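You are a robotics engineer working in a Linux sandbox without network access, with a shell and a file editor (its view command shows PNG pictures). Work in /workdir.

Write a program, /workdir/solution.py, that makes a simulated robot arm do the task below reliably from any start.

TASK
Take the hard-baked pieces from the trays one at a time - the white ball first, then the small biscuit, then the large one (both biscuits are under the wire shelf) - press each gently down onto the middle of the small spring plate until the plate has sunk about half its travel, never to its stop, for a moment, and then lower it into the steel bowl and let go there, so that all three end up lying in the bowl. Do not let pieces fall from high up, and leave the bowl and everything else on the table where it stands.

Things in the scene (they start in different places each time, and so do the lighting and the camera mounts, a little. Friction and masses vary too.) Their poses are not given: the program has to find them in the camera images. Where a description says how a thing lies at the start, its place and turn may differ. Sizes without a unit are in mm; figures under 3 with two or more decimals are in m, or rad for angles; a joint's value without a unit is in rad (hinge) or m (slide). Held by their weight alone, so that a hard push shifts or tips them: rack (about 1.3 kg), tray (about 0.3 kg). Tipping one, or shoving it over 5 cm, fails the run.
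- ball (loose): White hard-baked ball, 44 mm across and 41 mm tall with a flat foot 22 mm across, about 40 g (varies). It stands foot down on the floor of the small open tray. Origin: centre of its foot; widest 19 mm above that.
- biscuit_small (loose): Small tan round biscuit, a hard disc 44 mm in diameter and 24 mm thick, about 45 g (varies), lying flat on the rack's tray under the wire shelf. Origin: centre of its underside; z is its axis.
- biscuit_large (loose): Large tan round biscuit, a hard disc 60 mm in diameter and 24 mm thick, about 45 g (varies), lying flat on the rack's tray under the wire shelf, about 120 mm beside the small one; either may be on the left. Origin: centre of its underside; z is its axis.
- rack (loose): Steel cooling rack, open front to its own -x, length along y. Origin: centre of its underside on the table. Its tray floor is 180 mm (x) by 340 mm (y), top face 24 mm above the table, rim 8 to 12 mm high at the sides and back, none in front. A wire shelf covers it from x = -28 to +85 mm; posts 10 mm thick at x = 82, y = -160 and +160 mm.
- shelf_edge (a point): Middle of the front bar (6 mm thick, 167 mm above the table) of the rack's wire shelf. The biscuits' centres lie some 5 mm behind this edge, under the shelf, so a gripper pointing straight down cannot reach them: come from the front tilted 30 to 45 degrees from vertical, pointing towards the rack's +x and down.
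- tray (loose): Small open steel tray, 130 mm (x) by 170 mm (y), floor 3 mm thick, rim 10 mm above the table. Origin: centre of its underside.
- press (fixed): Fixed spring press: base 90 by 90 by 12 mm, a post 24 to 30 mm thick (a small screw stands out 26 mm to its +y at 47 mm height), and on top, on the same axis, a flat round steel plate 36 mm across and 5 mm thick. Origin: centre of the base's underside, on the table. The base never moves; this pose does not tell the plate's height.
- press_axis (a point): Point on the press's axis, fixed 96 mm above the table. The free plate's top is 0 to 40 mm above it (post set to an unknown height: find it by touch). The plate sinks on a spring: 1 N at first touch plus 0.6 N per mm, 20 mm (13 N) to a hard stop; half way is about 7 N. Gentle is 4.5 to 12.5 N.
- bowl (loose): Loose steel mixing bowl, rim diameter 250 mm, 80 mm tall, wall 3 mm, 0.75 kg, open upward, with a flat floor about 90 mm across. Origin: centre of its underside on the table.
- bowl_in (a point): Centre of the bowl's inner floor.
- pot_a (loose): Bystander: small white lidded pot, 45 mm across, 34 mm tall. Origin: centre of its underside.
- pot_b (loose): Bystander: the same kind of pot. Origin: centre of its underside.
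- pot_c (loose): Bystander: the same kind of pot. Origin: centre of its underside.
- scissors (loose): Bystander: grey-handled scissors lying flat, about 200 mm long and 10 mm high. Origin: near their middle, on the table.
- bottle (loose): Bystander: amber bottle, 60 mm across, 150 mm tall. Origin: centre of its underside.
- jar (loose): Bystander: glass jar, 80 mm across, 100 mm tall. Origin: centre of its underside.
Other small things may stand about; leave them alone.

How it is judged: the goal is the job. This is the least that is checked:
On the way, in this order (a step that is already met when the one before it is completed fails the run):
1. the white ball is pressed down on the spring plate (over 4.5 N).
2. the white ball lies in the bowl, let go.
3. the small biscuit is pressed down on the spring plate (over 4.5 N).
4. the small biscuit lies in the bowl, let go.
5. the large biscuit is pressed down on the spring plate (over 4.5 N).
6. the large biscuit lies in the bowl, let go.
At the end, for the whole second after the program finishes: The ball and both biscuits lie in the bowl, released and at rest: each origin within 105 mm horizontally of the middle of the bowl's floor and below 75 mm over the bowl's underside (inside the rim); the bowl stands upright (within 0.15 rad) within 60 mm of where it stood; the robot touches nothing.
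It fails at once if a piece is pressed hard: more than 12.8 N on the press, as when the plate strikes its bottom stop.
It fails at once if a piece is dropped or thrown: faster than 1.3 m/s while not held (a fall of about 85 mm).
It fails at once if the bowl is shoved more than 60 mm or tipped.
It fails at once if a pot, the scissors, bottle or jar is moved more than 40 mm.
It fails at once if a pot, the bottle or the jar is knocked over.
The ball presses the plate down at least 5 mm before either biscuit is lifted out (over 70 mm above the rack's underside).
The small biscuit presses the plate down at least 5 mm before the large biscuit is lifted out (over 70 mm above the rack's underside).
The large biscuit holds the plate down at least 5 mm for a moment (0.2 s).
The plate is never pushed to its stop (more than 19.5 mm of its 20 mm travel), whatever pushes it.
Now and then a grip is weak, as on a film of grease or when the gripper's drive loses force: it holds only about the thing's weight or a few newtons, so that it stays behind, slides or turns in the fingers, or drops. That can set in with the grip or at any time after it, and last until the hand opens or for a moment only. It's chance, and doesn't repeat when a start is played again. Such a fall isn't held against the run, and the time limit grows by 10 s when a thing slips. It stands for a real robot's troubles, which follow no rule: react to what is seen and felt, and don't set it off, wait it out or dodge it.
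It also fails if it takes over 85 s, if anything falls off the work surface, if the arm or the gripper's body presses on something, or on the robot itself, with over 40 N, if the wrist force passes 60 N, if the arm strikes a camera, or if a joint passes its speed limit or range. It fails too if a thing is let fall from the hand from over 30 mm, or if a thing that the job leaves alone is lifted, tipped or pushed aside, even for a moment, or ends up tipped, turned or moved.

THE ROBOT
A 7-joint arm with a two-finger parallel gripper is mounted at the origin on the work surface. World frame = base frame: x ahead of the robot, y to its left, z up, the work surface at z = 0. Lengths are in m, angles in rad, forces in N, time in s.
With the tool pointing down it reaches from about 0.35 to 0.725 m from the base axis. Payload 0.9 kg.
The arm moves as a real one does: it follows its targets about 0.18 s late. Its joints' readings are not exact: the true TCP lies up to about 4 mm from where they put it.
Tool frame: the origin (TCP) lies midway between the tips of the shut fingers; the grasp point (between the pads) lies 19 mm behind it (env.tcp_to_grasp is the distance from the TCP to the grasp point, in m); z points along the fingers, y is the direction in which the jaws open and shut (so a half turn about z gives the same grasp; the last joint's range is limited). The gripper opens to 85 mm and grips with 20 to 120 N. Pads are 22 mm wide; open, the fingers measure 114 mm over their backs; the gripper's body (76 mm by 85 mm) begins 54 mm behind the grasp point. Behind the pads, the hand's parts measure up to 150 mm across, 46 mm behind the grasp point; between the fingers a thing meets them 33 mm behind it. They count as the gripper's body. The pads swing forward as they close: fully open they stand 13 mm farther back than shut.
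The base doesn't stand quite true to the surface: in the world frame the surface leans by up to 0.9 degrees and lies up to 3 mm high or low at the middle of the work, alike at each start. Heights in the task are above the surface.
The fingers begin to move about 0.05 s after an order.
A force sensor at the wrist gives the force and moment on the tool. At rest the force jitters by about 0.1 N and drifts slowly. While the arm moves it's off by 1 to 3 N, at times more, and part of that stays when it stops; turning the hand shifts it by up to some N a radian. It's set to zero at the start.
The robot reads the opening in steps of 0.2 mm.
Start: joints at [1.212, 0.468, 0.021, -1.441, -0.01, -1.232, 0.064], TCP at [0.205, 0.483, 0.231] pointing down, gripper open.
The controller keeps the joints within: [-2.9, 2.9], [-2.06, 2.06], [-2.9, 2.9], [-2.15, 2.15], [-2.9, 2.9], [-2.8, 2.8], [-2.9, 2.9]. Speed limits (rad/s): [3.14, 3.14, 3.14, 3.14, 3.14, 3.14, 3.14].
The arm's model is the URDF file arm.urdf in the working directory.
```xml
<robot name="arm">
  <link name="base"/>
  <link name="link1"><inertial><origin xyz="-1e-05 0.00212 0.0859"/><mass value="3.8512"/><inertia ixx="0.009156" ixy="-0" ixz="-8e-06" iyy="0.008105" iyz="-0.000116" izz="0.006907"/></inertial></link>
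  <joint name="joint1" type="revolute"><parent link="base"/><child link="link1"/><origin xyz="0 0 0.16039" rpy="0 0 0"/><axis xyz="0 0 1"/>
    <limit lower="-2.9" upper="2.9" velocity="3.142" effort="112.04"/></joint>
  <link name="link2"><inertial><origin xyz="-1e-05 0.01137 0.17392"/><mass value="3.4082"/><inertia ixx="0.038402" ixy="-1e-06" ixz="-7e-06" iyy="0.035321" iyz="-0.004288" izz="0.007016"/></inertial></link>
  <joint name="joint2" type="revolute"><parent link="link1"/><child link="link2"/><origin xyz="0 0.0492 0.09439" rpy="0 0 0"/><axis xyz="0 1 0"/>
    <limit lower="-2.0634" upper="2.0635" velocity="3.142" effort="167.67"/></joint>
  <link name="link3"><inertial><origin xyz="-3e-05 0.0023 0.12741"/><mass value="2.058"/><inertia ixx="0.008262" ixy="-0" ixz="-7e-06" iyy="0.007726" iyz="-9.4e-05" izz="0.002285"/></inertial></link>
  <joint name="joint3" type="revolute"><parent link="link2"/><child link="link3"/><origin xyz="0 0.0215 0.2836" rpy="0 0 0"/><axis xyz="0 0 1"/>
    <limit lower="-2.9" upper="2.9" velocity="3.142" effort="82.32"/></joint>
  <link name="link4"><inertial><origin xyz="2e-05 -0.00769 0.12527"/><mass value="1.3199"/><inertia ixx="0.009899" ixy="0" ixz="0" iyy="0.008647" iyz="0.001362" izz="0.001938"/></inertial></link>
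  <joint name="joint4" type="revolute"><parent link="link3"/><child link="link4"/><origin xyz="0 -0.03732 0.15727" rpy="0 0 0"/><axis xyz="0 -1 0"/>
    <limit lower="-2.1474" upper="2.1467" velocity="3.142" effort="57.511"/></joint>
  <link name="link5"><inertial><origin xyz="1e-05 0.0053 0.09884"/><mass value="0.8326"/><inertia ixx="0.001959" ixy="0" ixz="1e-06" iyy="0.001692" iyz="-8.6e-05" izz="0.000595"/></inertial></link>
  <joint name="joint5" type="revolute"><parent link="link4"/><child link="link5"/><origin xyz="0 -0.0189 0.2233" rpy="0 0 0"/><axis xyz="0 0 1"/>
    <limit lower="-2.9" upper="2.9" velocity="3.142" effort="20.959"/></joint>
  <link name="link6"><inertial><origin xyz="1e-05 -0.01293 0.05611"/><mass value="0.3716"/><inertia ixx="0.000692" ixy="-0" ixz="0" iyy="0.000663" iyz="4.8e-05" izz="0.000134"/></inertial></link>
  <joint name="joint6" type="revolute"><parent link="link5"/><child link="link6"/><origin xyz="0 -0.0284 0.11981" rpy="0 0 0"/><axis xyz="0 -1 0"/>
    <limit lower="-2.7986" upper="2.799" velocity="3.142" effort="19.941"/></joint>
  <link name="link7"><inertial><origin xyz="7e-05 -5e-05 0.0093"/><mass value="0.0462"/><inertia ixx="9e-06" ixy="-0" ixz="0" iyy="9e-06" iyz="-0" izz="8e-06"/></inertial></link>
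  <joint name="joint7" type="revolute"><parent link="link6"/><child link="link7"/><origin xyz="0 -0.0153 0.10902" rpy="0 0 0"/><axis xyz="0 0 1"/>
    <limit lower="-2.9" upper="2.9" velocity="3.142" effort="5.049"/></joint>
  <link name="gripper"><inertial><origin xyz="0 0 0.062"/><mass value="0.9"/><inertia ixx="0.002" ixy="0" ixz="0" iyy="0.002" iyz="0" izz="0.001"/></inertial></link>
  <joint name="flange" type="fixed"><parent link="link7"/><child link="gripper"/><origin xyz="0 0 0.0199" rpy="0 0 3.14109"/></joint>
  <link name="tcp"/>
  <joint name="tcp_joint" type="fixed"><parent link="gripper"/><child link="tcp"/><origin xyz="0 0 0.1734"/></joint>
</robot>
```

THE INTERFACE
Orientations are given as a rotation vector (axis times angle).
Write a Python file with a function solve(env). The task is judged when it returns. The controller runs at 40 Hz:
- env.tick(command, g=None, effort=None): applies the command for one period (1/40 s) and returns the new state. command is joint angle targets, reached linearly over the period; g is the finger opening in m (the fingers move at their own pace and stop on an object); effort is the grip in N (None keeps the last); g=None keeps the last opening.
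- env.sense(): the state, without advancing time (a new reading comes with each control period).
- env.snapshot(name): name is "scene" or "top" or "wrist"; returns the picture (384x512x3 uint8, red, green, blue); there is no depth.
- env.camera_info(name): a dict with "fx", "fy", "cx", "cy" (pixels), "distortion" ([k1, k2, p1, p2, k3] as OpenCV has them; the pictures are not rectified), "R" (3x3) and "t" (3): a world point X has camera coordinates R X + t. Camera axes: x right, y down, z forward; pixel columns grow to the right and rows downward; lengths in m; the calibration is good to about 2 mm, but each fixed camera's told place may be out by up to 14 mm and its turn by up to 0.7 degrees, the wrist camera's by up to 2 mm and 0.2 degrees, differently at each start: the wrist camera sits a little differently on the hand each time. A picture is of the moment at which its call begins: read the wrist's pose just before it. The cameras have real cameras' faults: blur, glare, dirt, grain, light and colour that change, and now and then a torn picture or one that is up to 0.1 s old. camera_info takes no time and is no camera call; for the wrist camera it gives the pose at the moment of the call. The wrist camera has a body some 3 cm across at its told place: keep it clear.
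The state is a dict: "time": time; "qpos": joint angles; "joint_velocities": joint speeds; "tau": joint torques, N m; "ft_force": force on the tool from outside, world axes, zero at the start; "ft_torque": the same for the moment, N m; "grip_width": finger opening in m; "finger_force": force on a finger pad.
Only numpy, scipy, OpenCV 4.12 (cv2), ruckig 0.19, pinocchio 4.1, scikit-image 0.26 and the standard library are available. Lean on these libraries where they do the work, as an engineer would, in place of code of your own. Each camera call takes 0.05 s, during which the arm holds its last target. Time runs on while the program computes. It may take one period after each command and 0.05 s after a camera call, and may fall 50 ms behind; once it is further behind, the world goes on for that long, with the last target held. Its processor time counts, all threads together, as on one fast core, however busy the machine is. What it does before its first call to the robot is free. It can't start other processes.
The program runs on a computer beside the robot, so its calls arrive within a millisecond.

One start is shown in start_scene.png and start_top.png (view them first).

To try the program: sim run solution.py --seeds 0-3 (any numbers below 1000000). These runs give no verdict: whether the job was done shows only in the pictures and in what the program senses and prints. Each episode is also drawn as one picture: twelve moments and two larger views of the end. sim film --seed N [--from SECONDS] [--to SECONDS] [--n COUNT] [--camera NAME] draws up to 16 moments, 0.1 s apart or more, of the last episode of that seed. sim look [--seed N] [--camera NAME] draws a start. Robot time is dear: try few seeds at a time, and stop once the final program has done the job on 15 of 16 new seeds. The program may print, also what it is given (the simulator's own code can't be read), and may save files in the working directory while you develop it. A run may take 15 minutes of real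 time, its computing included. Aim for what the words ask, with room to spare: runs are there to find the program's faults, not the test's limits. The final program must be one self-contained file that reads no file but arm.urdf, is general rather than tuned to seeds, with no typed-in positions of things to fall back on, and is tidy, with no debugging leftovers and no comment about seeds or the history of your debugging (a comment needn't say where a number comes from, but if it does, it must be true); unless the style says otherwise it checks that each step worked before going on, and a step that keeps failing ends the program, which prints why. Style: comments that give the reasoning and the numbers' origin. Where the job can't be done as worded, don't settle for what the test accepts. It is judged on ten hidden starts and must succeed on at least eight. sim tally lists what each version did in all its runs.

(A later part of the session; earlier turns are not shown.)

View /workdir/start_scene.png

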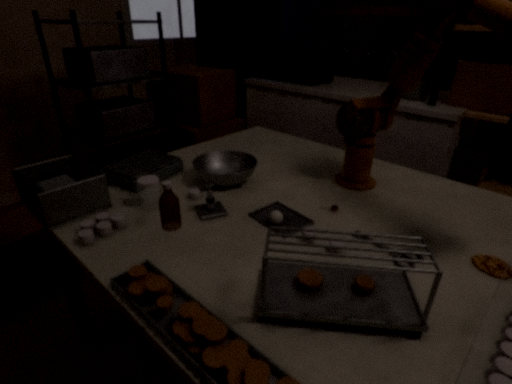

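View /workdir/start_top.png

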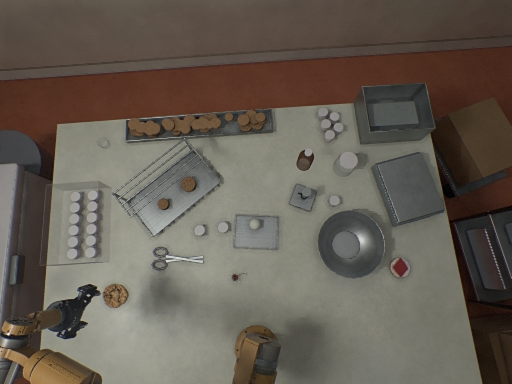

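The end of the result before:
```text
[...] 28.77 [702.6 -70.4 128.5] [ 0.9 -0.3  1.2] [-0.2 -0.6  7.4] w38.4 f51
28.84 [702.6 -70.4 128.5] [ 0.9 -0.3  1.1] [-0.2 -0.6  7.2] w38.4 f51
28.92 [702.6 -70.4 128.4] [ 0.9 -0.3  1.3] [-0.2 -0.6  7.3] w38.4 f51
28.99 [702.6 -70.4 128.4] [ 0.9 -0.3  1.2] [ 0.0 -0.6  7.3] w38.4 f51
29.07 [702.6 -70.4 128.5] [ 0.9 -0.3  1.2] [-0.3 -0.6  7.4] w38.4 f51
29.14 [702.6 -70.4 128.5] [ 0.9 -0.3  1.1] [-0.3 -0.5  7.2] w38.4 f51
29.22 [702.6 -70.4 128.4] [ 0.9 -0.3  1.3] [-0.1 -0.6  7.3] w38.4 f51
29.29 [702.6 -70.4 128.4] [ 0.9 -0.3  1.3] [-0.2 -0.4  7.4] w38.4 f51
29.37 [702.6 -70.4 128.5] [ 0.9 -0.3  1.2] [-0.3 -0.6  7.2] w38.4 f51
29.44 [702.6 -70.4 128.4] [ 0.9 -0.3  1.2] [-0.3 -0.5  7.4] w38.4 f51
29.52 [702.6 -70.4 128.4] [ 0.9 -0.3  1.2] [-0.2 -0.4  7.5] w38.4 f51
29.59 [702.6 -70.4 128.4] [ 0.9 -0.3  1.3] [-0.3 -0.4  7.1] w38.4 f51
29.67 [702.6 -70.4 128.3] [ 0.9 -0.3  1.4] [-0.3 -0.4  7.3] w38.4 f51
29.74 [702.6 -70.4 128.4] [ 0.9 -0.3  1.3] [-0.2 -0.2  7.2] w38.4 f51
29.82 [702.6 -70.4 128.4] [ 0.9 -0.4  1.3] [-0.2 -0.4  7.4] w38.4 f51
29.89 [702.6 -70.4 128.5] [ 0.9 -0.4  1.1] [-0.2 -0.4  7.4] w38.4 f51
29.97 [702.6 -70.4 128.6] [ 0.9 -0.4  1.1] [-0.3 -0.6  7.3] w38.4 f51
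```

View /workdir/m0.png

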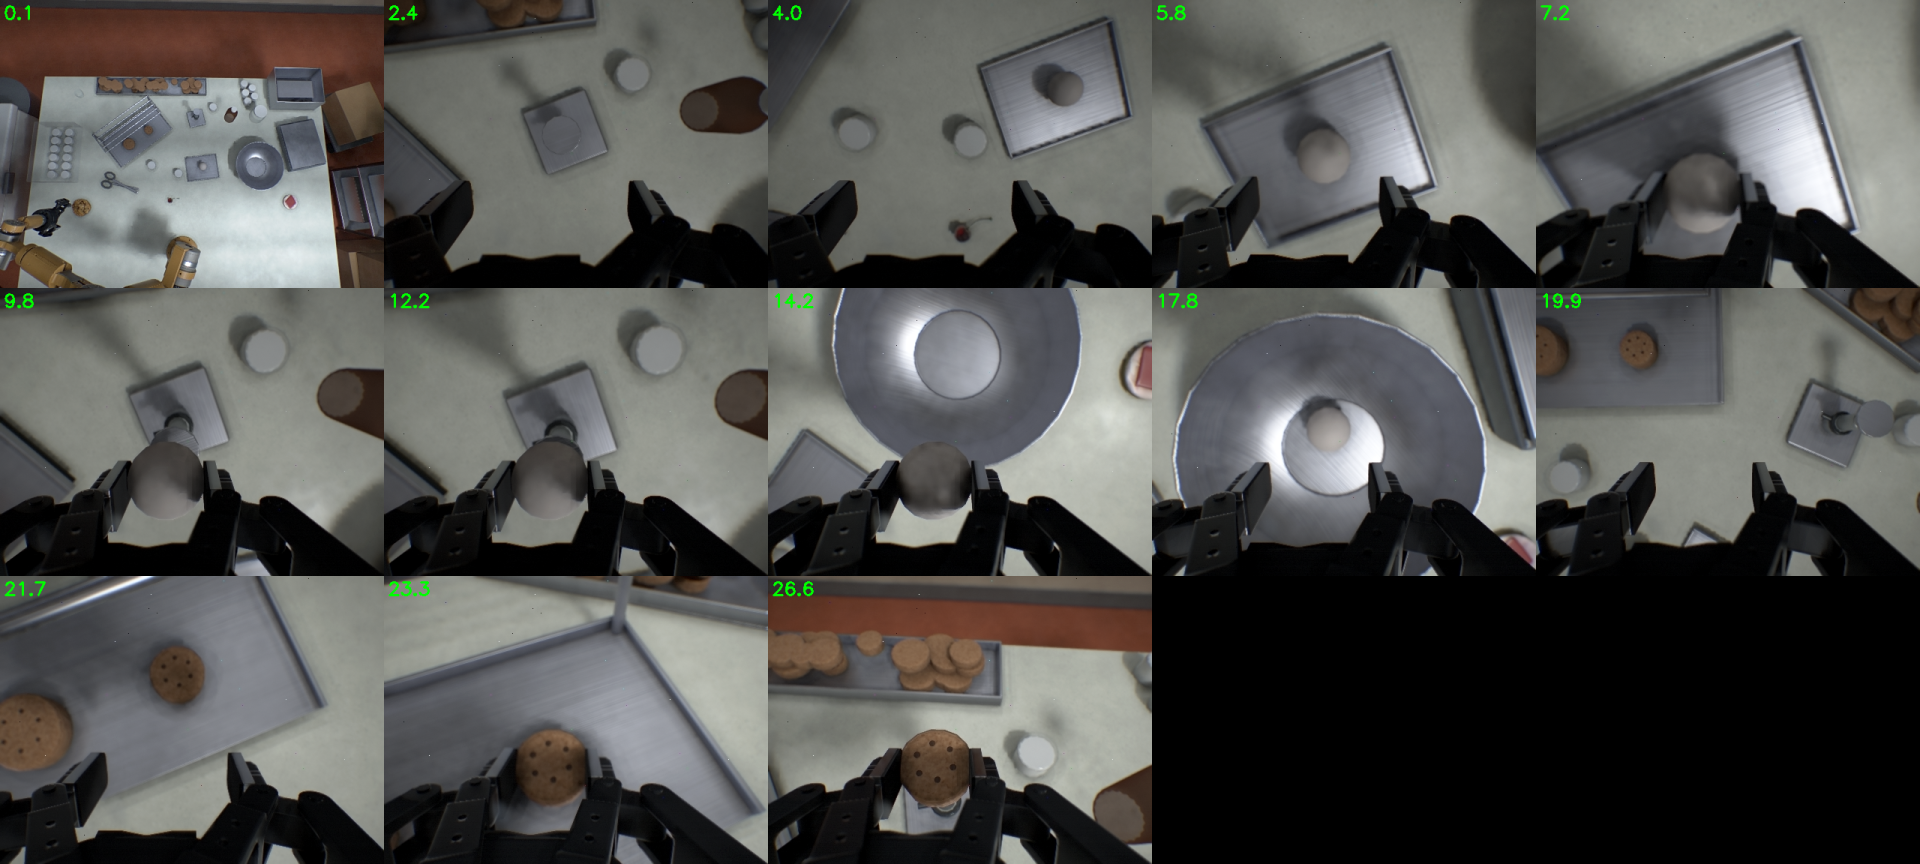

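```bash
cd /workdir; cat > ed1.py <<'E'
s=open('solution.py').read()
def rep(a,b):
    global s
    assert s.count(a)==1,(s.count(a),a)
    s=s.replace(a,b)
def between(a,b,new):
    global s
    i=s.index(a); j=s.index(b,i) if b else len(s)
    s=s[:i]+new+s[j:]
rep("TRAVEL_HEIGHT = 0.205   # of the TCP: a held piece clears the shelf (170 mm) by over 20 mm","TRAVEL_HEIGHT = 0.21    # of the TCP: a held piece then passes over the shelf (170 mm)")
between("def grip_offset","def hand_pose",'''def grip_offset(piece, tilt):
    """The piece's centre in the tool frame, when it is gripped with this tilt.

    The fingertips' lowest corner (11 mm off their middle) stays 5 mm above a biscuit's underside
    and 8 mm above the ball's, so that only the piece touches the plate. A tilted hand reaches
    past the centre, so that the piece's widest part lies well within the pads."""
    depth = min(piece.depth(piece.axis) - (0.008 if piece.is_ball else 0.005), 0.014)
    tip = np.array([0.013 * np.sin(tilt), 0, 0.011 * np.sin(tilt) - depth])
    return -attitude(0, tilt).T @ tip - pad_setback(2 * piece.radius) * UP


''')
rep('''        plate = self.press[2] + PLATE_HIGHEST if self.plate is None else self.plate
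''','''        plate = self.press[2] + PLATE_HIGHEST if self.plate is None else self.plate
        if self.on_plate(holding.centre):
            plate = holding.centre[2] - holding.below
''')
rep('''    def resting_height(''','''    def on_plate(self, point):
        return apart(point, self.press) < 0.025 and point[2] > PLATE_LOWEST - 0.01

    def resting_height(''')
rep('''    GRIP = 50.0             # N; at a friction of 0.2 this still carries the 13 N of the plate
''','''    # The pads swing forward as they squeeze, and shove the piece into what it lies on: close
    # softly, and grip harder once it is lifted (enough for the plate's 7 N at a friction of 0.1).
    SOFT_GRIP, FIRM_GRIP = 20.0, 40.0
    GIVE = 0.00017          # m/N; the joints were seen to yield 1.2 mm under 7 N
''')
rep("self.opening = 0.085\n","self.opening, self.effort = 0.085, self.SOFT_GRIP\n")
rep("self.opening, self.GRIP)","self.opening, self.effort)")
rep("def track(self, q, pose):","def track(self, q, pose, periods=1.0):")
rep("-self.POSTURE * q","-periods * self.POSTURE * q")
between("    def plan(self","    def tick(self",'''    def plan(self, waypoints, step=DT, margin=0.0):
        """Poses and joints for each period, or None if the arm cannot do it. Each leg is a
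        minimum-jerk move (1.6 m/s^2 at most), and legs overlap so that the hand does not stop."""
        legs = np.diff(np.vstack([self.pose, *waypoints]), axis=0)
        legs = legs[np.abs(legs).max(1) > 1e-6]
        if len(legs) == 0:
            return [(self.pose, self.q)]
        times = np.maximum(0.25, np.maximum(1.9 * np.sqrt(np.linalg.norm(legs[:, :3], axis=1)),
                                            0.95 * np.sqrt(np.abs(legs[:, 3:]).max(1))))
        starts = np.r_[0, np.cumsum(times[:-1] - 0.5 * np.minimum(times[:-1], times[1:]))]
        t = np.arange(step, starts[-1] + times[-1] + step, step)
        s = np.clip((t[:, None] - starts) / times, 0, 1)
        poses = self.pose + (s ** 3 * (10 - 15 * s + 6 * s * s)) @ legs
        limits = np.maximum(self.LIMITS - margin, np.abs(self.q) + 0.002)
        joints = [self.q]
        for pose in poses:
            q, error = self.track(joints[-1], pose, step / DT)
            # An elbow that is nearly straight (joint 4 near zero) would snap through.
            if error > 2e-3 or np.any(np.abs(q) > limits) or q[3] > -0.25:
                return None
            joints.append(q)
        speed = np.abs(np.diff(joints, axis=0)).max() / DT
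        if step <= DT and speed > self.TOP_SPEED:
            return self.plan(waypoints, 0.9 * step * self.TOP_SPEED / speed)
        return list(zip(poses, joints[1:]))

    def over(self, pose):
        """Waypoints to a pose: straight up to travel height, across, and straight down. A way
        across that passes too near the base for the elbow is bent outwards."""
        here, there = self.pose.copy(), pose.copy()
        here[2], there[2] = max(here[2], TRAVEL_HEIGHT), max(there[2], TRAVEL_HEIGHT)
        middle = (here + there) / 2
        if apart(middle, (0, 0)) < 0.42 and apart(here, there) > 0.3:
            middle[:2], middle[4] = 0.46 * unit(middle[:2]), 0.0
            return [here, middle, there, pose]
        return [here, there, pose]

    def first_feasible(self, options, route, what):
        """The first option whose route the arm can follow from here. The check is coarse, to be
        quick, and keeps a margin for that and for small corrections of the goal."""
        for option in options:
            if self.plan(route(option), 3 * DT, margin=0.04) is not None:
                return option
        raise Retry(f"no way to {what} within the arm's range and clear of other things")

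''')
rep('''        rest, pushes = self.force(), 0
        path += [(self.pose, self.q) if not path else path[-1]] * 6     # the arm is 0.18 s late
''','''        rest, pushes = self.force(), 0
        path += path[-1:] * 6       # the arm is 0.18 s late
''')
rep('''            pushes = pushes + 1 if np.linalg.norm(self.force() - rest) > bump else 0
''','''            # A push that was there at the start may well go away.
            push = min(np.linalg.norm(self.force() - rest), np.linalg.norm(self.force()))
            pushes = pushes + 1 if push > bump else 0
''')
rep('''            self.tick(pose, q)
''','''            if self.held_width and k == 12:
                self.effort = self.FIRM_GRIP
            self.tick(pose, q)
''')
rep("self.opening, widths = 0.0, []","self.opening, self.effort, widths = 0.0, self.SOFT_GRIP, []")
rep("if abs(widths[-1] - width) > 0.006:","# The fingers flex, so the opening reads a few mm less than the piece's width.\n        if not -0.007 < widths[-1] - width < 0.004:")
between("    def lower_to_touch","# ---------------------------------------------------------------------------------------",'''    def lower_to_touch(self, depth):
        """Go down, by `depth` at most, until something is felt. Steel is hard and the arm is
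        late, hence the slow pace. Returns whether something was felt."""
        zero, end, step = self.resting_force(), self.pose[2] - depth, 0.01 * DT
        for _ in range(int(depth / step) + 8):
            self.tick(raised(self.pose, max(-step, end - self.pose[2])))
            self.check_held()
            if self.force()[2] - zero > 2.0:
                # The target is ahead of the arm: take it back to where the hand is.
                self.tick(raised(self.pose, self.measured()[0][2] + 0.0005 - self.pose[2]))
                return True
        return False

    def load_spring(self, zero, force, lowest):
        """Move up or down until the plate pushes back with `force`. Returns the force reached and
        the TCP height at which the plate would be just free.

        The target is always the height at which the told spring would give that force, judged
        from the present height and force, so the arm's lag causes no overshoot. The hand goes no
        lower than `lowest`, nor more than 15 mm past the first touch, so that a piece that slides
        in the fingers is not pushed out of them."""
        recent, steady = [], 0
        for _ in range(int(5 / DT)):
            self.check_held()
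            recent = recent[-2:] + [(self.force()[2] - zero, self.measured()[0][2])]
            push, height = np.median(recent, 0)
            free = height + (push - PRELOAD) / SPRING
            if push > 2.2 and len(recent) == 3:
                lowest = max(lowest, free - 0.015)
            at_floor = self.pose[2] < lowest + 0.0003 and height < lowest + 0.002
            steady = steady + 1 if abs(push - force) < 0.8 or at_floor else 0
            if steady == 8:
                break
            target = max(height - (force - push) / SPRING - force * self.GIVE, lowest)
            step = np.clip(0.4 * (target - self.pose[2]), -0.025 * DT, 0.025 * DT)
            self.tick(raised(self.pose, step))
        return push, free


''')
rep('''    def sample(self, pixels):''','''    def directions(self, points, outward):
        """For points on an outline: their pixels, and unit steps out of and along the outline."""
        pixels = self.project(points)
        tangent = unit(np.cross(outward, points - self.eye))
        along = unit(self.project(points + 1e-3 * tangent) - pixels)
        normal = np.stack([along[..., 1], -along[..., 0]], -1)
        sign = np.sum(normal * (self.project(points + 1e-3 * outward) - pixels), -1, keepdims=True)
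        return pixels, normal * np.sign(sign), along

    def edge_strength(self, pixels, normal, along, tan):
        """Contrast per pixel across an outline. With `tan` only a change from biscuit colour to
        grey counts, which shadows and glints do not have."""
        slope = np.mean([self.sample(pixels + normal + k * along)
                         - self.sample(pixels - normal + k * along) for k in (-1.5, 0, 1.5)], 0) / 2
        return slope[..., 2] - slope[..., 0] if tan else np.sqrt(np.mean(slope ** 2, -1))

    def sample(self, pixels):''')
between("def fit_outline","def piece_outline",'''def fit_outline(views, outline, guess, spread, tan=False):
    """Fit a model to the edges in the views, to a fraction of a pixel.

    outline(params, eye) gives points on the model's outline and the outward normals there.
    `spread` is how far each parameter may plausibly lie from `guess`. Each round looks for the
    edge within a narrower window of the outline, and makes one robust Gauss-Newton step. Returns
    the parameters and the share of the outline that lies on an edge in the worst view.
    """
    guess, spread = np.asarray(guess, float), np.asarray(spread, float)
    params = guess.copy()
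    nudges = np.diag(spread) * 1e-3
    for window in (8, 6, 4, 3, 2, 2):
        steps = np.arange(-window, window + 0.1, 0.5)
        rows, errors, shares = [np.eye(len(guess))], [(guess - params) / spread], []
        for view in views:
            pixels, normal, along = view.directions(*outline(params, view.eye))
            strength = view.edge_strength(pixels + steps[:, None, None] * normal, normal, along, tan)
            best = np.argmax(strength * (1 - 0.3 * (steps[:, None] / window) ** 2), 0)
            offset = steps[best]
            seen = (strength.max(0) > 0.008) & np.all((pixels > 2) & (pixels < [509, 381]), -1)
            weight = 0.5 * seen / np.sqrt(1 + (2.5 * offset / window) ** 2)
            jacobian = np.stack([np.sum((view.project(outline(params + d, view.eye)[0]) - pixels)
                                        * normal, -1) for d in nudges], -1) / 1e-3
            rows.append(weight[:, None] * jacobian)
            errors.append(weight * offset)
            shares.append(np.mean(seen & (np.abs(offset) <= 1.0)))
        params += spread * np.linalg.lstsq(np.vstack(rows), np.concatenate(errors), rcond=None)[0]
    return params, min(shares)


''')
rep('"""The rim\'s outer edge and the edge of the floor. Parameters','"""The rim\'s outer edge. Parameters')
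rep('''def work_plan(''','''def measure_piece(views, piece, start, axis, axis_spread=1e-4):
    """Centre, axis, scale and share of the outline found. The size is left free, because the
    outlines look some percent small; with two views the height comes from their parallax, with
    one it is kept."""
    height_spread = 0.02 if len(views) > 1 else 1e-5
    fit, share = fit_outline(views, piece_outline(piece), [*start, *axis, 1],
                             [0.01, 0.01, height_spread, axis_spread, axis_spread, 1e-4, 0.1],
                             tan=not piece.is_ball)
    print('   fit', piece.name, len(views), fit[[0,1,2,6]], round(share,2)) #DBG
    return fit[:3], unit(fit[3:6]), fit[6], share


def vertical_slide(view, piece, centre, axis, scale):
    """How far above `centre` the view shows the piece, and how clear its outline is there (0 to
    1). Weight and plate both push a held piece vertically, so only that direction is searched."""
    slides = np.arange(-0.016, 0.0241, 0.001)
    outlines = [piece_outline(piece)(np.r_[centre + s * UP, axis, scale], view.eye) for s in slides]
    points, outward = np.moveaxis(outlines, 1, 0)
    strength = np.maximum(view.edge_strength(*view.directions(points, outward),
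                                             not piece.is_ball), 0)
    clarity = np.mean(strength / (strength + 0.03), 1)
    best = np.argmax(clarity - 2 * np.abs(slides))      # in doubt, it has not moved
    print('   slide', round(slides[best],4), round(clarity[best],2), round(np.median(clarity),2)) #DBG
    return slides[best], clarity[best]


def changed_places(before, now, piece):
    """Places where the top camera shows something like the piece that was not there before, best
    first. Only detail of a piece's size is compared, so a change of light does not count."""
    (old, workable), (new, _) = work_plan(before, 0.025), work_plan(now, 0.025)
    if piece.is_ball:
        change = np.linalg.norm(new.spot(new.log - old.log, 0.004, 0.03), axis=-1)
    else:
        change = new.warmth(2) - old.warmth(2)
    change = new.spot(change, 0.012, 0.05)
    return [point for point, _, _ in new.peaks(change * workable, 8, 0.05)]


def work_plan(''')
rep("        # Of the piece in the hand: its centre in the tool frame, the same as the wrist camera saw\n        # it, and the hand's tilt at which it lies as it did when picked up.\n        self.offset = self.seen_offset = self.level = None\n","        self.hold = None\n")
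rep("class Job:\n",'''@dataclass
class Hold:
    """How a piece sits in the hand."""
    level: float            # the hand's tilt at which it lies as it did when it was picked up
    offset: np.ndarray      # its centre in the tool frame
    axis: np.ndarray        # its axis in the tool frame
    seen: np.ndarray        # its centre in the tool frame, as the wrist camera has it
    scale: float            # its apparent over its true size


class Job:
''')
between("    def deliver(","    # -- finding things",'''    def deliver(self, piece):
        for _ in range(self.TRIES):
            try:
                if self.arm.held_width is None:
                    view = self.find(piece)
                    if piece.pressed and self.table.in_bowl(piece.centre):
                        break
                    self.pick(piece, view)
                if not piece.pressed:
                    self.press(piece)
                self.lay_in_bowl(piece)
                break
            except Retry as trouble:
                self.say(f"{piece.name}: {trouble}")
                if self.arm.lost_at is not None:
                    piece.centre, piece.fell = self.arm.lost_at, True
                    self.arm.open(2 * piece.radius + 0.02)
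        else:
            raise Failure(f"the {piece.name} failed {self.TRIES} times")
        self.say(f"the {piece.name} lies in the bowl")

''')
rep("    pressed: bool = False\n","    pressed: bool = False\n    fell: bool = False          # it has been dropped, and may lie anywhere and anyhow\n")
between("    def measure(self","def solve(",'''    def sight(self, piece, view, guess, reach):
        """Look for the piece near the guess in one view. If it is there, note where and how it
        lies: a biscuit that has fallen may stand on its edge."""
        point = spot_piece(view, piece, guess, reach)
        if point is None:
            return False
        centre, axis, scale, share = measure_piece([view], piece, point, UP)
        if piece.fell and not piece.is_ball and share < 0.85:
            start = view.slide(point, point[2] + piece.radius - piece.below)
            on_edge = [measure_piece([view], piece, start, heading(yaw), 0.3)
                       for yaw in np.arange(6) * np.pi / 6]
            centre, axis, scale, share = max([(centre, axis, scale, share + 0.1), *on_edge],
                                             key=lambda fit: fit[3])
        if share < 0.45 or not 0.85 < scale < 1.13:
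            return False
        piece.centre, piece.axis = centre, axis
        return True

    def find(self, piece):
        """Find the piece. Returns a view of it from one side: half of a stereo pair."""
        table = self.table
        for guess, reach in self.places_to_look(piece):
            yaw = bearing(guess)
            side = np.copysign(0.12, (self.arm.pose[:3] - guess) @ heading(yaw + np.pi / 2))
            if table.in_bowl(guess) or table.on_plate(guess):
                side *= 0.6
            options = [(yaw, tilt, ahead, side)
                       for tilt, ahead in ((0.0, -0.04), (0.3, 0.0), (0.4, 0.1), (0.0, -0.13))]
            if table.on_rack(guess):        # from in front of the shelf's wires
                options = [(table.rack_yaw, tilt, 0.11, side) for tilt in (0.3, 0.2)] + options
            view = self.look_at(guess, options)
            if self.sight(piece, view, guess, reach):
                if piece is self.pieces[1] and table.on_rack(guess) and not piece.fell:
                    table.rack += at_height(piece.centre - guess, 0)
                return view
        raise Retry("it is nowhere to be seen")

    def places_to_look(self, piece):
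        """Guesses for the piece's centre, each with the distance to search around it."""
        arm, table = self.arm, self.table

        def lying_at(point):
            return at_height(point, table.resting_height(point, piece))

        last = piece.centre.copy()
        if not piece.fell:
            yield last, 0.055
        else:
            if table.on_plate(last):
                plate = table.plate or (PLATE_LOWEST + PLATE_HIGHEST) / 2
                yield at_height(table.press, plate + piece.below), 0.015
            if apart(last, table.bowl) < BOWL_RADIUS:
                yield lying_at(table.bowl), 0.075
            elif not piece.is_ball:
                yield lying_at(last), 0.1
            elif apart(last, self.first_places[0]) < 0.04:
                # Outside its tray the ball rolls far, and a white pot could be taken for it.
                yield lying_at(self.first_places[0]), 0.07

        arm.move(arm.over(self.home))
        places = changed_places(self.first_top, arm.look("top"), piece)
        # The places that pieces have left have changed too, and so has the bowl.
        others = [place for other, place in zip(self.pieces, self.first_places) if other.pressed]
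        others += [other.centre for other in self.pieces if other is not piece]
        others.append(self.first_places[self.pieces.index(piece)])
        places = [place + self.top_error for place in places]
        places.sort(key=lambda place: apart(others, place).min() < 0.04)
        print('   places', np.array(places)) #DBG
        for place in places[:3]:
            yield lying_at(place), 0.035

    # -- picking up

    def grasp_options(self, piece, view, width):
        """Grasps that leave room for the open hand on its whole way in, best first."""
        table = self.table
        preferred = table.rack_yaw if table.on_rack(piece.centre) else bearing(piece.centre)
        turns, tilts = np.radians(np.arange(-96, 97, 8)), SHELF_TILT * np.array([0, 0.5, 0.9, 1])
        if abs(piece.axis[2]) < 0.5:        # on its edge: the jaws must span a diameter
            turn = (bearing(piece.axis) - preferred + np.pi / 2) % np.pi - np.pi / 2
            turns = [turn, turn - np.copysign(np.pi, turn)]
        # Small things are not on the map, but where the picture shows no edges there are none.
        plan = Plan(view, piece.centre, 0.08, 0.002)
        clutter = np.max(plan.edges, 0) * (apart(plan.points, piece.centre) > piece.radius + 0.007)
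        options = []
        for turn, tilt in product(turns, tilts):
            yaw = preferred + turn
            grasp = hand_pose(piece.centre, grip_offset(piece, tilt), yaw, tilt)
            back = stand_off(grasp)
            way = [grasp, (grasp + back) / 2, back, raised(back, 0.05), raised(back, 0.1)]
            room = table.room(way, width, piece)
            if room.min() < 0.003:
                continue
            merit = np.minimum(room, 0.02).sum() - 0.006 * abs(turn) - 0.01 * tilt
            if piece.fell:
                finger = (width / 2 + 0.007) * heading(yaw + np.pi / 2)
                merit -= 0.1 * max(clutter[apart(plan.points, piece.centre + f) < 0.016].mean()
                                   for f in (finger, -finger))
            options.append((merit, grasp))
        return [grasp for _, grasp in sorted(options, key=lambda option: -option[0])]

    def pick(self, piece, first_view):
        arm, table = self.arm, self.table
        width = arm.opening = min(2 * piece.radius + 0.024, 0.085)
        grasp = arm.first_feasible(self.grasp_options(piece, first_view, width),
                                   lambda pose: arm.over(stand_off(pose)) + [pose], "grasp it")
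        print('   grasp', grasp, table.room([grasp], width, piece), 'rack yaw', table.rack_yaw) #DBG
        arm.move(arm.over(stand_off(grasp)))

        view = arm.look()
        point = spot_piece(view, piece, piece.centre, 0.025)
        if point is None:
            raise Retry("it is not where it was just seen")
        centre, _, scale, share = measure_piece(
            [first_view, view], piece, meeting_point(first_view, piece.centre, view, point),
            piece.axis)
        if share < 0.4 or not 0.88 < scale < 1.08 or abs(centre[2] - piece.centre[2]) > 0.025:
            raise Retry("the two views of it do not agree")
        if piece.is_ball and not piece.fell and not self.bowl_measured:
            # The first measure of how high the surface lies for this arm.
            table.set_height(centre[2] - piece.below - TRAY_FLOOR)
        piece.centre = centre
        grasp = hand_pose(centre, grip_offset(piece, grasp[4]), *grasp[3:])
        try:
            arm.move([raised(grasp, 0.004), grasp], bump=9.0)
            self.grip(piece)
        finally:
            back = stand_off(grasp)
            arm.move([raised(arm.pose, 0.008), back, raised(back, max(TRAVEL_HEIGHT - back[2], 0))])
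        self.say(f"picked up the {piece.name}")

    def grip(self, piece):
        """Close on the piece, and note how it looks in the hand."""
        arm = self.arm
        arm.settle()
        arm.close(2 * piece.radius)
        level = arm.pose[4]
        offset = grip_offset(piece, level)
        self.hold = Hold(level, offset, attitude(*arm.pose[3:]).T @ piece.axis, offset, 1.0)
        view = arm.look()
        position, rotation = arm.measured()
        centre, _, self.hold.scale, _ = measure_piece([view], piece, position + rotation @ offset,
                                                      piece.axis)
        self.hold.seen = rotation.T @ (centre - position)
        print('   hand', self.hold.seen - offset) #DBG

    def check_hold(self, piece, ignore=0.005):
        """Look at the piece in the hand. Returns how far it has slid up (or down) since the last
        look, and keeps track of that. Less than `ignore` may be an error of the measurement."""
        arm, hold = self.arm, self.hold
        view = arm.look()
        position, rotation = arm.measured()
        slide, clarity = vertical_slide(view, piece, position + rotation @ hold.seen,
                                        rotation @ hold.axis, hold.scale)
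        if abs(slide) < ignore:
            return 0.0
        hold.offset = hold.offset + rotation.T @ UP * slide
        hold.seen = hold.seen + rotation.T @ UP * slide
        self.say(f"the {piece.name} has slid {slide * 1e3:+.0f} mm in the fingers")
        return slide

    # -- pressing

    def press(self, piece):
        arm, table = self.arm, self.table

        def above_plate(height, yaw, tilt):
            """Pose with the piece's underside at this height on the press's axis."""
            centre = at_height(table.press, height + piece.depth(piece.axis))
            return hand_pose(centre, self.hold.offset, yaw, tilt)

        # Room for the errors of the heights, and for a piece that hangs low in the fingers.
        start = (table.plate or table.press[2] + PLATE_HIGHEST) + 0.014
        deepest = (table.plate or table.press[2] + PLATE_LOWEST - 0.003) - HALF_TRAVEL - 0.007
        level, turns = self.hold.level, np.radians(np.arange(-90, 91, 10))
        yaws = bearing(table.press) + turns
        room = table.room([above_plate(deepest, yaw, level) for yaw in yaws], 2 * piece.radius, piece)
        print('   press room', room.max(), room.min()) #DBG
        yaws = yaws[np.argsort(0.004 * np.abs(turns - 0.3 * level) - np.minimum(room, 0.03))]
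        # A slight lean is the last resort, for a press at the very end of the arm's reach.
        tilt, yaw = arm.first_feasible(
            product((level, level + 0.15), yaws),
            lambda o: arm.over(above_plate(deepest, o[1], o[0])), "hold it on the plate")
        print('   press yaw', yaw, tilt) #DBG
        arm.move(arm.over(above_plate(start, yaw, tilt)))
        self.check_hold(piece)

        for _ in range(3):
            zero = arm.resting_force()
            force, free = arm.load_spring(zero, PRESS_FORCE, above_plate(deepest, yaw, tilt)[2])
            slide = self.check_hold(piece)      # with the steadying, this holds it down for 0.4 s
            force = min(force, arm.force()[2] - zero)
            if force > PRESS_FORCE - 1.5 and slide == 0:
                piece.pressed, table.plate = True, free - above_plate(0, yaw, tilt)[2]
                self.say(f"pressed the {piece.name} with {force:.1f} N; "
                         f"the plate stands at {table.plate * 1e3:.0f} mm")
                return
            if force < 1.5 and slide <= 0:
                table.plate = None
                raise Retry("it does not meet the plate")
            self.say(f"the grip on the {piece.name} gave way ({force:.1f} N); gripping it anew")
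            self.regrip_on_plate(piece, zero)
            arm.move([raised(arm.pose, 0.008), raised(arm.pose, 0.012)])
        raise Retry("it keeps sliding in the fingers")

    def regrip_on_plate(self, piece, zero):
        """A piece that has slid up in the fingers is resting on the plate: let the plate rise,
        leave the piece on it, and take it again at the proper depth."""
        arm = self.arm
        arm.load_spring(zero, PRELOAD + 0.5, arm.pose[2])
        self.check_hold(piece, ignore=0.002)
        position, rotation = arm.measured()
        piece.centre = at_height(self.table.press, (position + rotation @ self.hold.offset)[2])
        arm.open(2 * piece.radius + 0.016)
        piece.fell = True       # should it leave the plate now, it will have to be searched for
        arm.move([hand_pose(piece.centre, grip_offset(piece, arm.pose[4]), *arm.pose[3:])])
        self.grip(piece)

    # -- laying down

    def measure_bowl(self):
        table = self.table
        view = self.look_at(table.bowl, [(bearing(table.bowl), 0.0, -0.07)])
        plan = Plan(view, table.bowl + BOWL_HEIGHT * UP, 0.18, 0.003)
        scores = plan.circle(BOWL_RADIUS - 0.001) * (apart(plan.points, table.bowl) < 0.045)
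        start = at_height(plan.peaks(scores, 1, 0)[0][0], table.bowl[2])
        fit, share = fit_outline([view], bowl_outline, start, [0.01] * 3)
        print('   bowl', table.bowl, fit, share) #DBG
        if share < 0.35:
            raise Retry("the wrist camera does not show the bowl's rim")
        table.bowl[:2], self.bowl_measured = fit[:2], True

    def release_options(self, piece):
        """Poses at which the piece would just touch the bowl, best first.

        Three pieces only fit side by side if they ring the floor's middle, some 27 mm from it,
        each close to the one before. A biscuit cannot be held level there, as the hand would
        meet the rim: the hand straightens, and the biscuit touches down with its far edge."""
        table, hold = self.table, self.hold
        outward = bearing(table.bowl)
        radius, angle = np.array(list(product(np.arange(0.019, 0.06, 0.004),
                                              np.radians(np.arange(-180, 180, 10))))).T
        spots = table.bowl + radius[:, None] * heading(outward + angle)
        gaps = [apart(spots, other.centre) - other.radius - piece.radius
                for other in self.pieces if other is not piece and table.in_bowl(other.centre)]
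        if gaps:
            gap = np.min(gaps, 0)
            merits = -0.5 * gap + 4 * np.minimum(gap - 0.004, 0)
        else:
            merits = -0.01 * np.abs(angle - 0.5)    # far side: the biscuits come from the near one
        merits -= np.abs(radius - 0.027)
        best = np.argsort(-merits)[:16]
        spots, merits = spots[best], merits[best]

        options = []
        tilts = {max(hold.level - dip, 0.0) for dip in np.radians([12, 22, 32])}
        for turn, tilt in product(np.radians(np.arange(-75, 121, 15)), tilts):
            yaw = outward + turn
            axis = attitude(yaw, tilt) @ hold.axis
            underside = -piece.below * UP[None] if piece.is_ball else \\
                piece.extent(unit(0.3 * heading(np.arange(12) * np.pi / 6) - UP + 0 * axis), axis)
            heights = np.max(bowl_inside(apart(spots[:, None] + underside, table.bowl))
                             - underside[:, 2], 1)
            poses = [hand_pose(spot + height * UP, hold.offset, yaw, tilt)
                     for spot, height in zip(spots, heights)]
            room = table.room(poses, 2 * piece.radius + 0.012, piece)
            merit = merits + 2 * np.minimum(room, 0.014) - 0.5 * heights - 0.002 * abs(turn)
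            k = np.argmax(merit)
            if room[k] > 0.002:
                options.append((merit[k], poses[k]))
        return [pose for _, pose in sorted(options, key=lambda option: -option[0])]

    def lay_in_bowl(self, piece):
        arm, table = self.arm, self.table
        if not self.bowl_measured:
            self.measure_bowl()
        release = arm.first_feasible(self.release_options(piece),
                                     lambda pose: arm.over(raised(pose, -0.01)),
                                     "lower it into the bowl")
        arm.move(arm.over(raised(release, 0.008)), bump=9.0)
        # With a weak grip no touch is felt, but the piece is on the floor by then all the same.
        touched = arm.lower_to_touch(0.02)
        print('   release', release, table.room([release], 2*piece.radius+.012, piece), touched, round(arm.pose[2] - release[2],4)) #DBG
        position, rotation = arm.measured()
        piece.centre = position + rotation @ self.hold.offset
        piece.centre[2] = table.resting_height(piece.centre, piece)
        arm.open(2 * piece.radius + 0.012)
        arm.move([raised(arm.pose, 0.13)])
        view = arm.look()
        if not (self.sight(piece, view, piece.centre, 0.06) and table.in_bowl(piece.centre)):
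            piece.fell = True
            raise Retry("it is not seen in the bowl")
        for other in self.pieces:       # they may have been nudged
            if other is not piece and table.in_bowl(other.centre):
                self.sight(other, view, other.centre, 0.04)


''')
rep('''            underside = -piece.below * UP[None] if piece.is_ball else \\
                piece.extent(unit(0.3 * heading(np.arange(12) * np.pi / 6) - UP + 0 * axis), axis)
''','''            around = heading(np.arange(12) * np.pi / 6)
            underside = -piece.below * UP[None] if piece.is_ball else \\
                piece.extent(unit(around - 1.5 * UP), axis)
''')
rep('''    def in_rack_frame(''','''    def set_height(self, z):
        self.bowl[2] = self.press[2] = self.rack[2] = z
        for biscuit in self.pieces[1:]:
            biscuit.centre[2] = z + RACK_FLOOR + biscuit.below

    def in_rack_frame(''')
rep('''def vertical_slide(''','''def meeting_point(view_a, point_a, view_b, point_b):
    """Where the lines of sight from two views through their points come closest."""
    a, b = point_a - view_a.eye, point_b - view_b.eye
    s, t = np.linalg.lstsq(np.stack([a, -b], 1), view_b.eye - view_a.eye, rcond=None)[0]
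    return (view_a.eye + s * a + view_b.eye + t * b) / 2


def vertical_slide(''')
rep("return self.bowl[2] + 0.008 + piece.below","return self.bowl[2] + 2 * BOWL_FLOOR + piece.below")
rep("@dataclass\nclass Piece","@dataclass(eq=False)\nclass Piece")
open('solution.py','w').write(s)
E
python ed1.py && sim run dev.py --seeds 20-21
```

```text
seed 20: ran (81.48 s, 0.23 s of it while the program computed)
  peaks (forces smoothed over 0.04 s; joint_speed as a share of its limit): {'wrist_N': 10.33, 'joint_speed': 0.54}
  printed:
       press [ 0.707 -0.087  0.   ] [ 0.6968 -0.0701 -0.0111  0.2501] 0.740811824798584 1.0
       ball score 0.50
       fit ball 1 [ 0.4311 -0.1063  0.022   0.9684] 0.94
       grasp [ 0.4311 -0.1063  0.0092 -0.2417  0.    ] [0.091] rack yaw 0.6591828120846975
       ball score 0.43
       fit ball 2 [ 0.4321 -0.1041  0.0273  0.9673] 0.88
       closed 0.042267 19.580570943653584 [ 2.0086 -0.2957 10.3132]
       fit ball 1 [ 0.4334 -0.1043  0.0277  0.9785] 0.79
       hand [ 0.001  -0.0001  0.    ]
      8.5 s  picked up the ball
       press room 0.0020000000000000243 0.001999999999999955
       press yaw -0.10094164652106292 0.0
       slide 0.0 0.68 0.38
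       slide 0.0 0.64 0.42
     12.6 s  pressed the ball with 6.7 N; the plate stands at 127 mm
       bowl [ 0.4241 -0.3916  0.0053] [ 0.4281 -0.3889 -0.0031] 0.8472222222222222
       release [ 0.4544 -0.3946  0.0145 -0.2139  0.    ] [0.0131] True 0.0014
       ball score 0.53
       fit ball 1 [ 0.4542 -0.3932  0.0303  0.9663] 0.96
     18.9 s  the ball lies in the bowl
       discs [0.0008]
       fit small biscuit 1 [0.6203 0.182  0.0413 0.9394] 1.0
       grasp [0.6292 0.1871 0.0406 0.5196 0.7679] [0.0168] rack yaw 0.6591828120846975
       discs [0.0018]
       fit small biscuit 2 [0.6213 0.1823 0.0417 0.9357] 0.96
       closed 0.042074 19.893877669237554 [-0.1911 -1.1558  3.7779]
       fit small biscuit 1 [0.6225 0.1832 0.0423 0.9379] 0.94
       hand [ 0.0007 -0.0003  0.0007]
     25.8 s  picked up the small biscuit
       press room 0.012067872559715722 0.012067872559715646
       press yaw 0.07359127867837002 0.767944870877505
       slide 0.0 0.74 0.32
       slide 0.0 0.74 0.33
     29.3 s  pressed the small biscuit with 6.7 N; the plate stands at 126 mm
       release [ 0.4224 -0.3713  0.0231 -0.7375  0.384 ] [0.0153] True -0.0004
       discs [0.0032]
       fit small biscuit 1 [ 0.4129 -0.363   0.0233  0.9591] 1.0
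       ball score 0.56
       fit ball 1 [ 0.455  -0.3939  0.0303  1.0145] 0.65
     34.4 s  the small biscuit lies in the bowl
       discs [0.0006]
       fit large biscuit 1 [0.5438 0.2803 0.0413 0.9496] 1.0
       grasp [0.5544 0.2864 0.0386 0.5196 0.7679] [0.0146] rack yaw 0.6591828120846975
       discs [0.0019]
       fit large biscuit 2 [0.5451 0.2809 0.0414 0.9452] 0.9
       closed 0.0579 20.583628637250513 [-1.0193 -0.7397  4.8989]
       fit large biscuit 1 [0.546  0.2814 0.0421 0.951 ] 0.88
       hand [ 0.0004 -0.0002  0.0004]
     41.5 s  picked up the large biscuit
       press room 0.020053221386916894 0.02005322138691679
       press yaw 0.07359127867837002 0.767944870877505
       slide 0.0 0.56 0.23
       slide 0.0 0.57 0.22
     45.3 s  pressed the large biscuit with 6.8 N; the plate stands at 126 mm
       release [ 0.4088 -0.4101  0.0268  0.8333  0.384 ] [0.0157] True -0.0012
       discs [0.0129, 0.013]
     50.8 s  large biscuit: it is not seen in the bowl
       discs [0.0142, 0.0142]
       places [[ 0.3941 -0.4186  0.025 ]
     [ 0.3251 -0.4276  0.025 ]
     [ 0.5771  0.2384  0.025 ]
     [ 0.6281  0.2444  0.025 ]
     [ 0.5981  0.2864  0.025 ]
     [ 0.5381  0.3524  0.025 ]
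     [ 0.4931  0.3254  0.025 ]
     [ 0.4061 -0.3646  0.025 ]]
       discs [0.0131]
       discs []
       discs []
     61.2 s  large biscuit: it is nowhere to be seen
       discs [0.0144, 0.0144]
       places [[ 0.3941 -0.4186  0.025 ]
     [ 0.3251 -0.4276  0.025 ]
     [ 0.5831  0.2474  0.025 ]
     [ 0.6011  0.2954  0.025 ]
     [ 0.5441  0.3524  0.025 ]
     [ 0.4961  0.3314  0.025 ]
     [ 0.6341  0.2444  0.025 ]
     [ 0.4061 -0.3646  0.025 ]]
       discs [0.0131]
       discs []
       discs []
     70.7 s  large biscuit: it is nowhere to be seen
       discs [0.0143, 0.0145]
       places [[ 0.3941 -0.4186  0.025 ]
     [ 0.3281 -0.4306  0.025 ]
     [ 0.5771  0.2384  0.025 ]
     [ 0.6011  0.2834  0.025 ]
     [ 0.5081  0.3404  0.025 ]
     [ 0.5591  0.3494  0.025 ]
     [ 0.6311  0.2414  0.025 ]
     [ 0.4061 -0.3646  0.025 ]]
       discs [0.0131]
       discs []
       discs []
     80.0 s  large biscuit: it is nowhere to be seen
    Stopped: the large biscuit failed 4 times
    data/r03002.pkl
seed 21: ran (63.08 s, 0.25 s of it while the program computed)
  peaks (forces smoothed over 0.04 s; joint_speed as a share of its limit): {'wrist_N': 10.62, 'joint_speed': 0.54}
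  printed:
       press [ 0.659 -0.027  0.   ] [ 0.6339 -0.0448 -0.003   1.3899] 0.8002203702926636 0.9791666666666666
       ball score 0.75
       fit ball 1 [0.4611 0.0409 0.022  0.9815] 0.9
       grasp [0.4611 0.0409 0.0092 0.0885 0.    ] [0.0935] rack yaw 0.5457189777597158
       ball score 0.64
       fit ball 2 [0.4629 0.0383 0.0254 0.9679] 0.83
       closed 0.04246 19.2703238982358 [-1.5748  0.5913 10.4954]
       fit ball 1 [0.4637 0.0401 0.0258 0.981 ] 1.0
       hand [ 0.0007 -0.0011  0.    ]
      8.2 s  picked up the ball
       press room 0.002000000000000052 0.0019999999999999827
       press yaw -0.07031906431004976 0.0
       slide -0.001 0.64 0.44
       slide -0.001 0.76 0.49
     12.3 s  pressed the ball with 6.9 N; the plate stands at 119 mm
       bowl [ 0.5491 -0.3057  0.0034] [ 0.5534 -0.2936 -0.0043] 0.8333333333333334
       release [ 0.5803 -0.2927  0.0126  0.0358  0.    ] [0.0131] True 0.0018
       ball score 0.60
       fit ball 1 [ 0.5808 -0.2918  0.0284  0.9456] 1.0
     18.4 s  the ball lies in the bowl
       discs [0.0016]
       fit small biscuit 1 [0.6474 0.2686 0.0394 0.933 ] 1.0
       grasp [0.6568 0.2727 0.0387 0.4061 0.7679] [0.0168] rack yaw 0.5457189777597158
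       discs [0.0016]
       fit small biscuit 2 [0.6487 0.2682 0.0419 0.9313] 0.92
       closed 0.042074 19.97648619741085 [-0.1807 -0.4295  2.7659]
       fit small biscuit 1 [0.6493 0.2689 0.0424 0.9355] 0.92
       hand [ 0.0004 -0.0004  0.0004]
     25.1 s  picked up the small biscuit
       press room 0.01206787255971574 0.012067872559715653
       press yaw 0.10421386088938318 0.767944870877505
       slide 0.001 0.61 0.34
       slide 0.0 0.63 0.29
     28.7 s  pressed the small biscuit with 6.9 N; the plate stands at 120 mm
       release [ 0.5435 -0.2779  0.0213 -0.4878  0.384 ] [0.0154] True 0.0027
       discs [0.0022]
       fit small biscuit 1 [ 0.5315 -0.2727  0.0214  0.9854] 0.98
       ball score 0.52
       fit ball 1 [ 0.5805 -0.2913  0.0284  1.0072] 0.79
     33.2 s  the small biscuit lies in the bowl
       discs [0.002]
       fit large biscuit 1 [0.584  0.3703 0.0394 0.9651] 1.0
       grasp [0.5952 0.3751 0.0368 0.4061 0.7679] [0.0157] rack yaw 0.5457189777597158
       discs [0.0009]
       fit large biscuit 2 [0.5853 0.3699 0.0411 0.9516] 0.9
       closed 0.0579 20.75007172068581 [ 0.0763 -1.0357  3.3953]
       fit large biscuit 1 [0.5857 0.3705 0.0414 0.952 ] 0.94
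       hand [ 0.0007 -0.0002  0.0007]
     40.2 s  picked up the large biscuit
       press room 0.020053221386916915 0.020053221386916776
       press yaw 0.10421386088938318 0.767944870877505
       slide 0.0 0.52 0.2
       slide 0.0 0.54 0.21
     44.1 s  pressed the large biscuit with 6.9 N; the plate stands at 119 mm
       release [ 0.5393 -0.3202  0.0238  1.083   0.2094] [0.0162] True 0.0035
       discs [0.0146, 0.0148]
     49.4 s  large biscuit: it is not seen in the bowl
       discs [0.0157, 0.0158]
       places [[ 0.5261 -0.3417  0.025 ]
     [ 0.4901 -0.2457  0.025 ]
     [ 0.6191  0.3213  0.025 ]
     [ 0.6431  0.3663  0.025 ]
     [ 0.6461 -0.3837  0.025 ]
     [ 0.5381  0.4083  0.025 ]
     [ 0.5711  0.3063  0.025 ]
     [ 0.5231 -0.2847  0.025 ]]
       discs [0.0134]
       discs []
       discs []
     59.8 s  large biscuit: it is nowhere to be seen
       discs [0.0001, 0.016]
       fit large biscuit 1 [ 0.5337 -0.3308  0.0214  0.9627] 0.88
     61.6 s  the large biscuit lies in the bowl
     61.6 s  all three pieces were pressed and lie in the bowl
    data/r81947.pkl
seed 20 drawn, picture: /workdir/pics/film_9_20.png
seed 21 drawn, picture: /workdir/pics/film_9_21.png
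2 run
```

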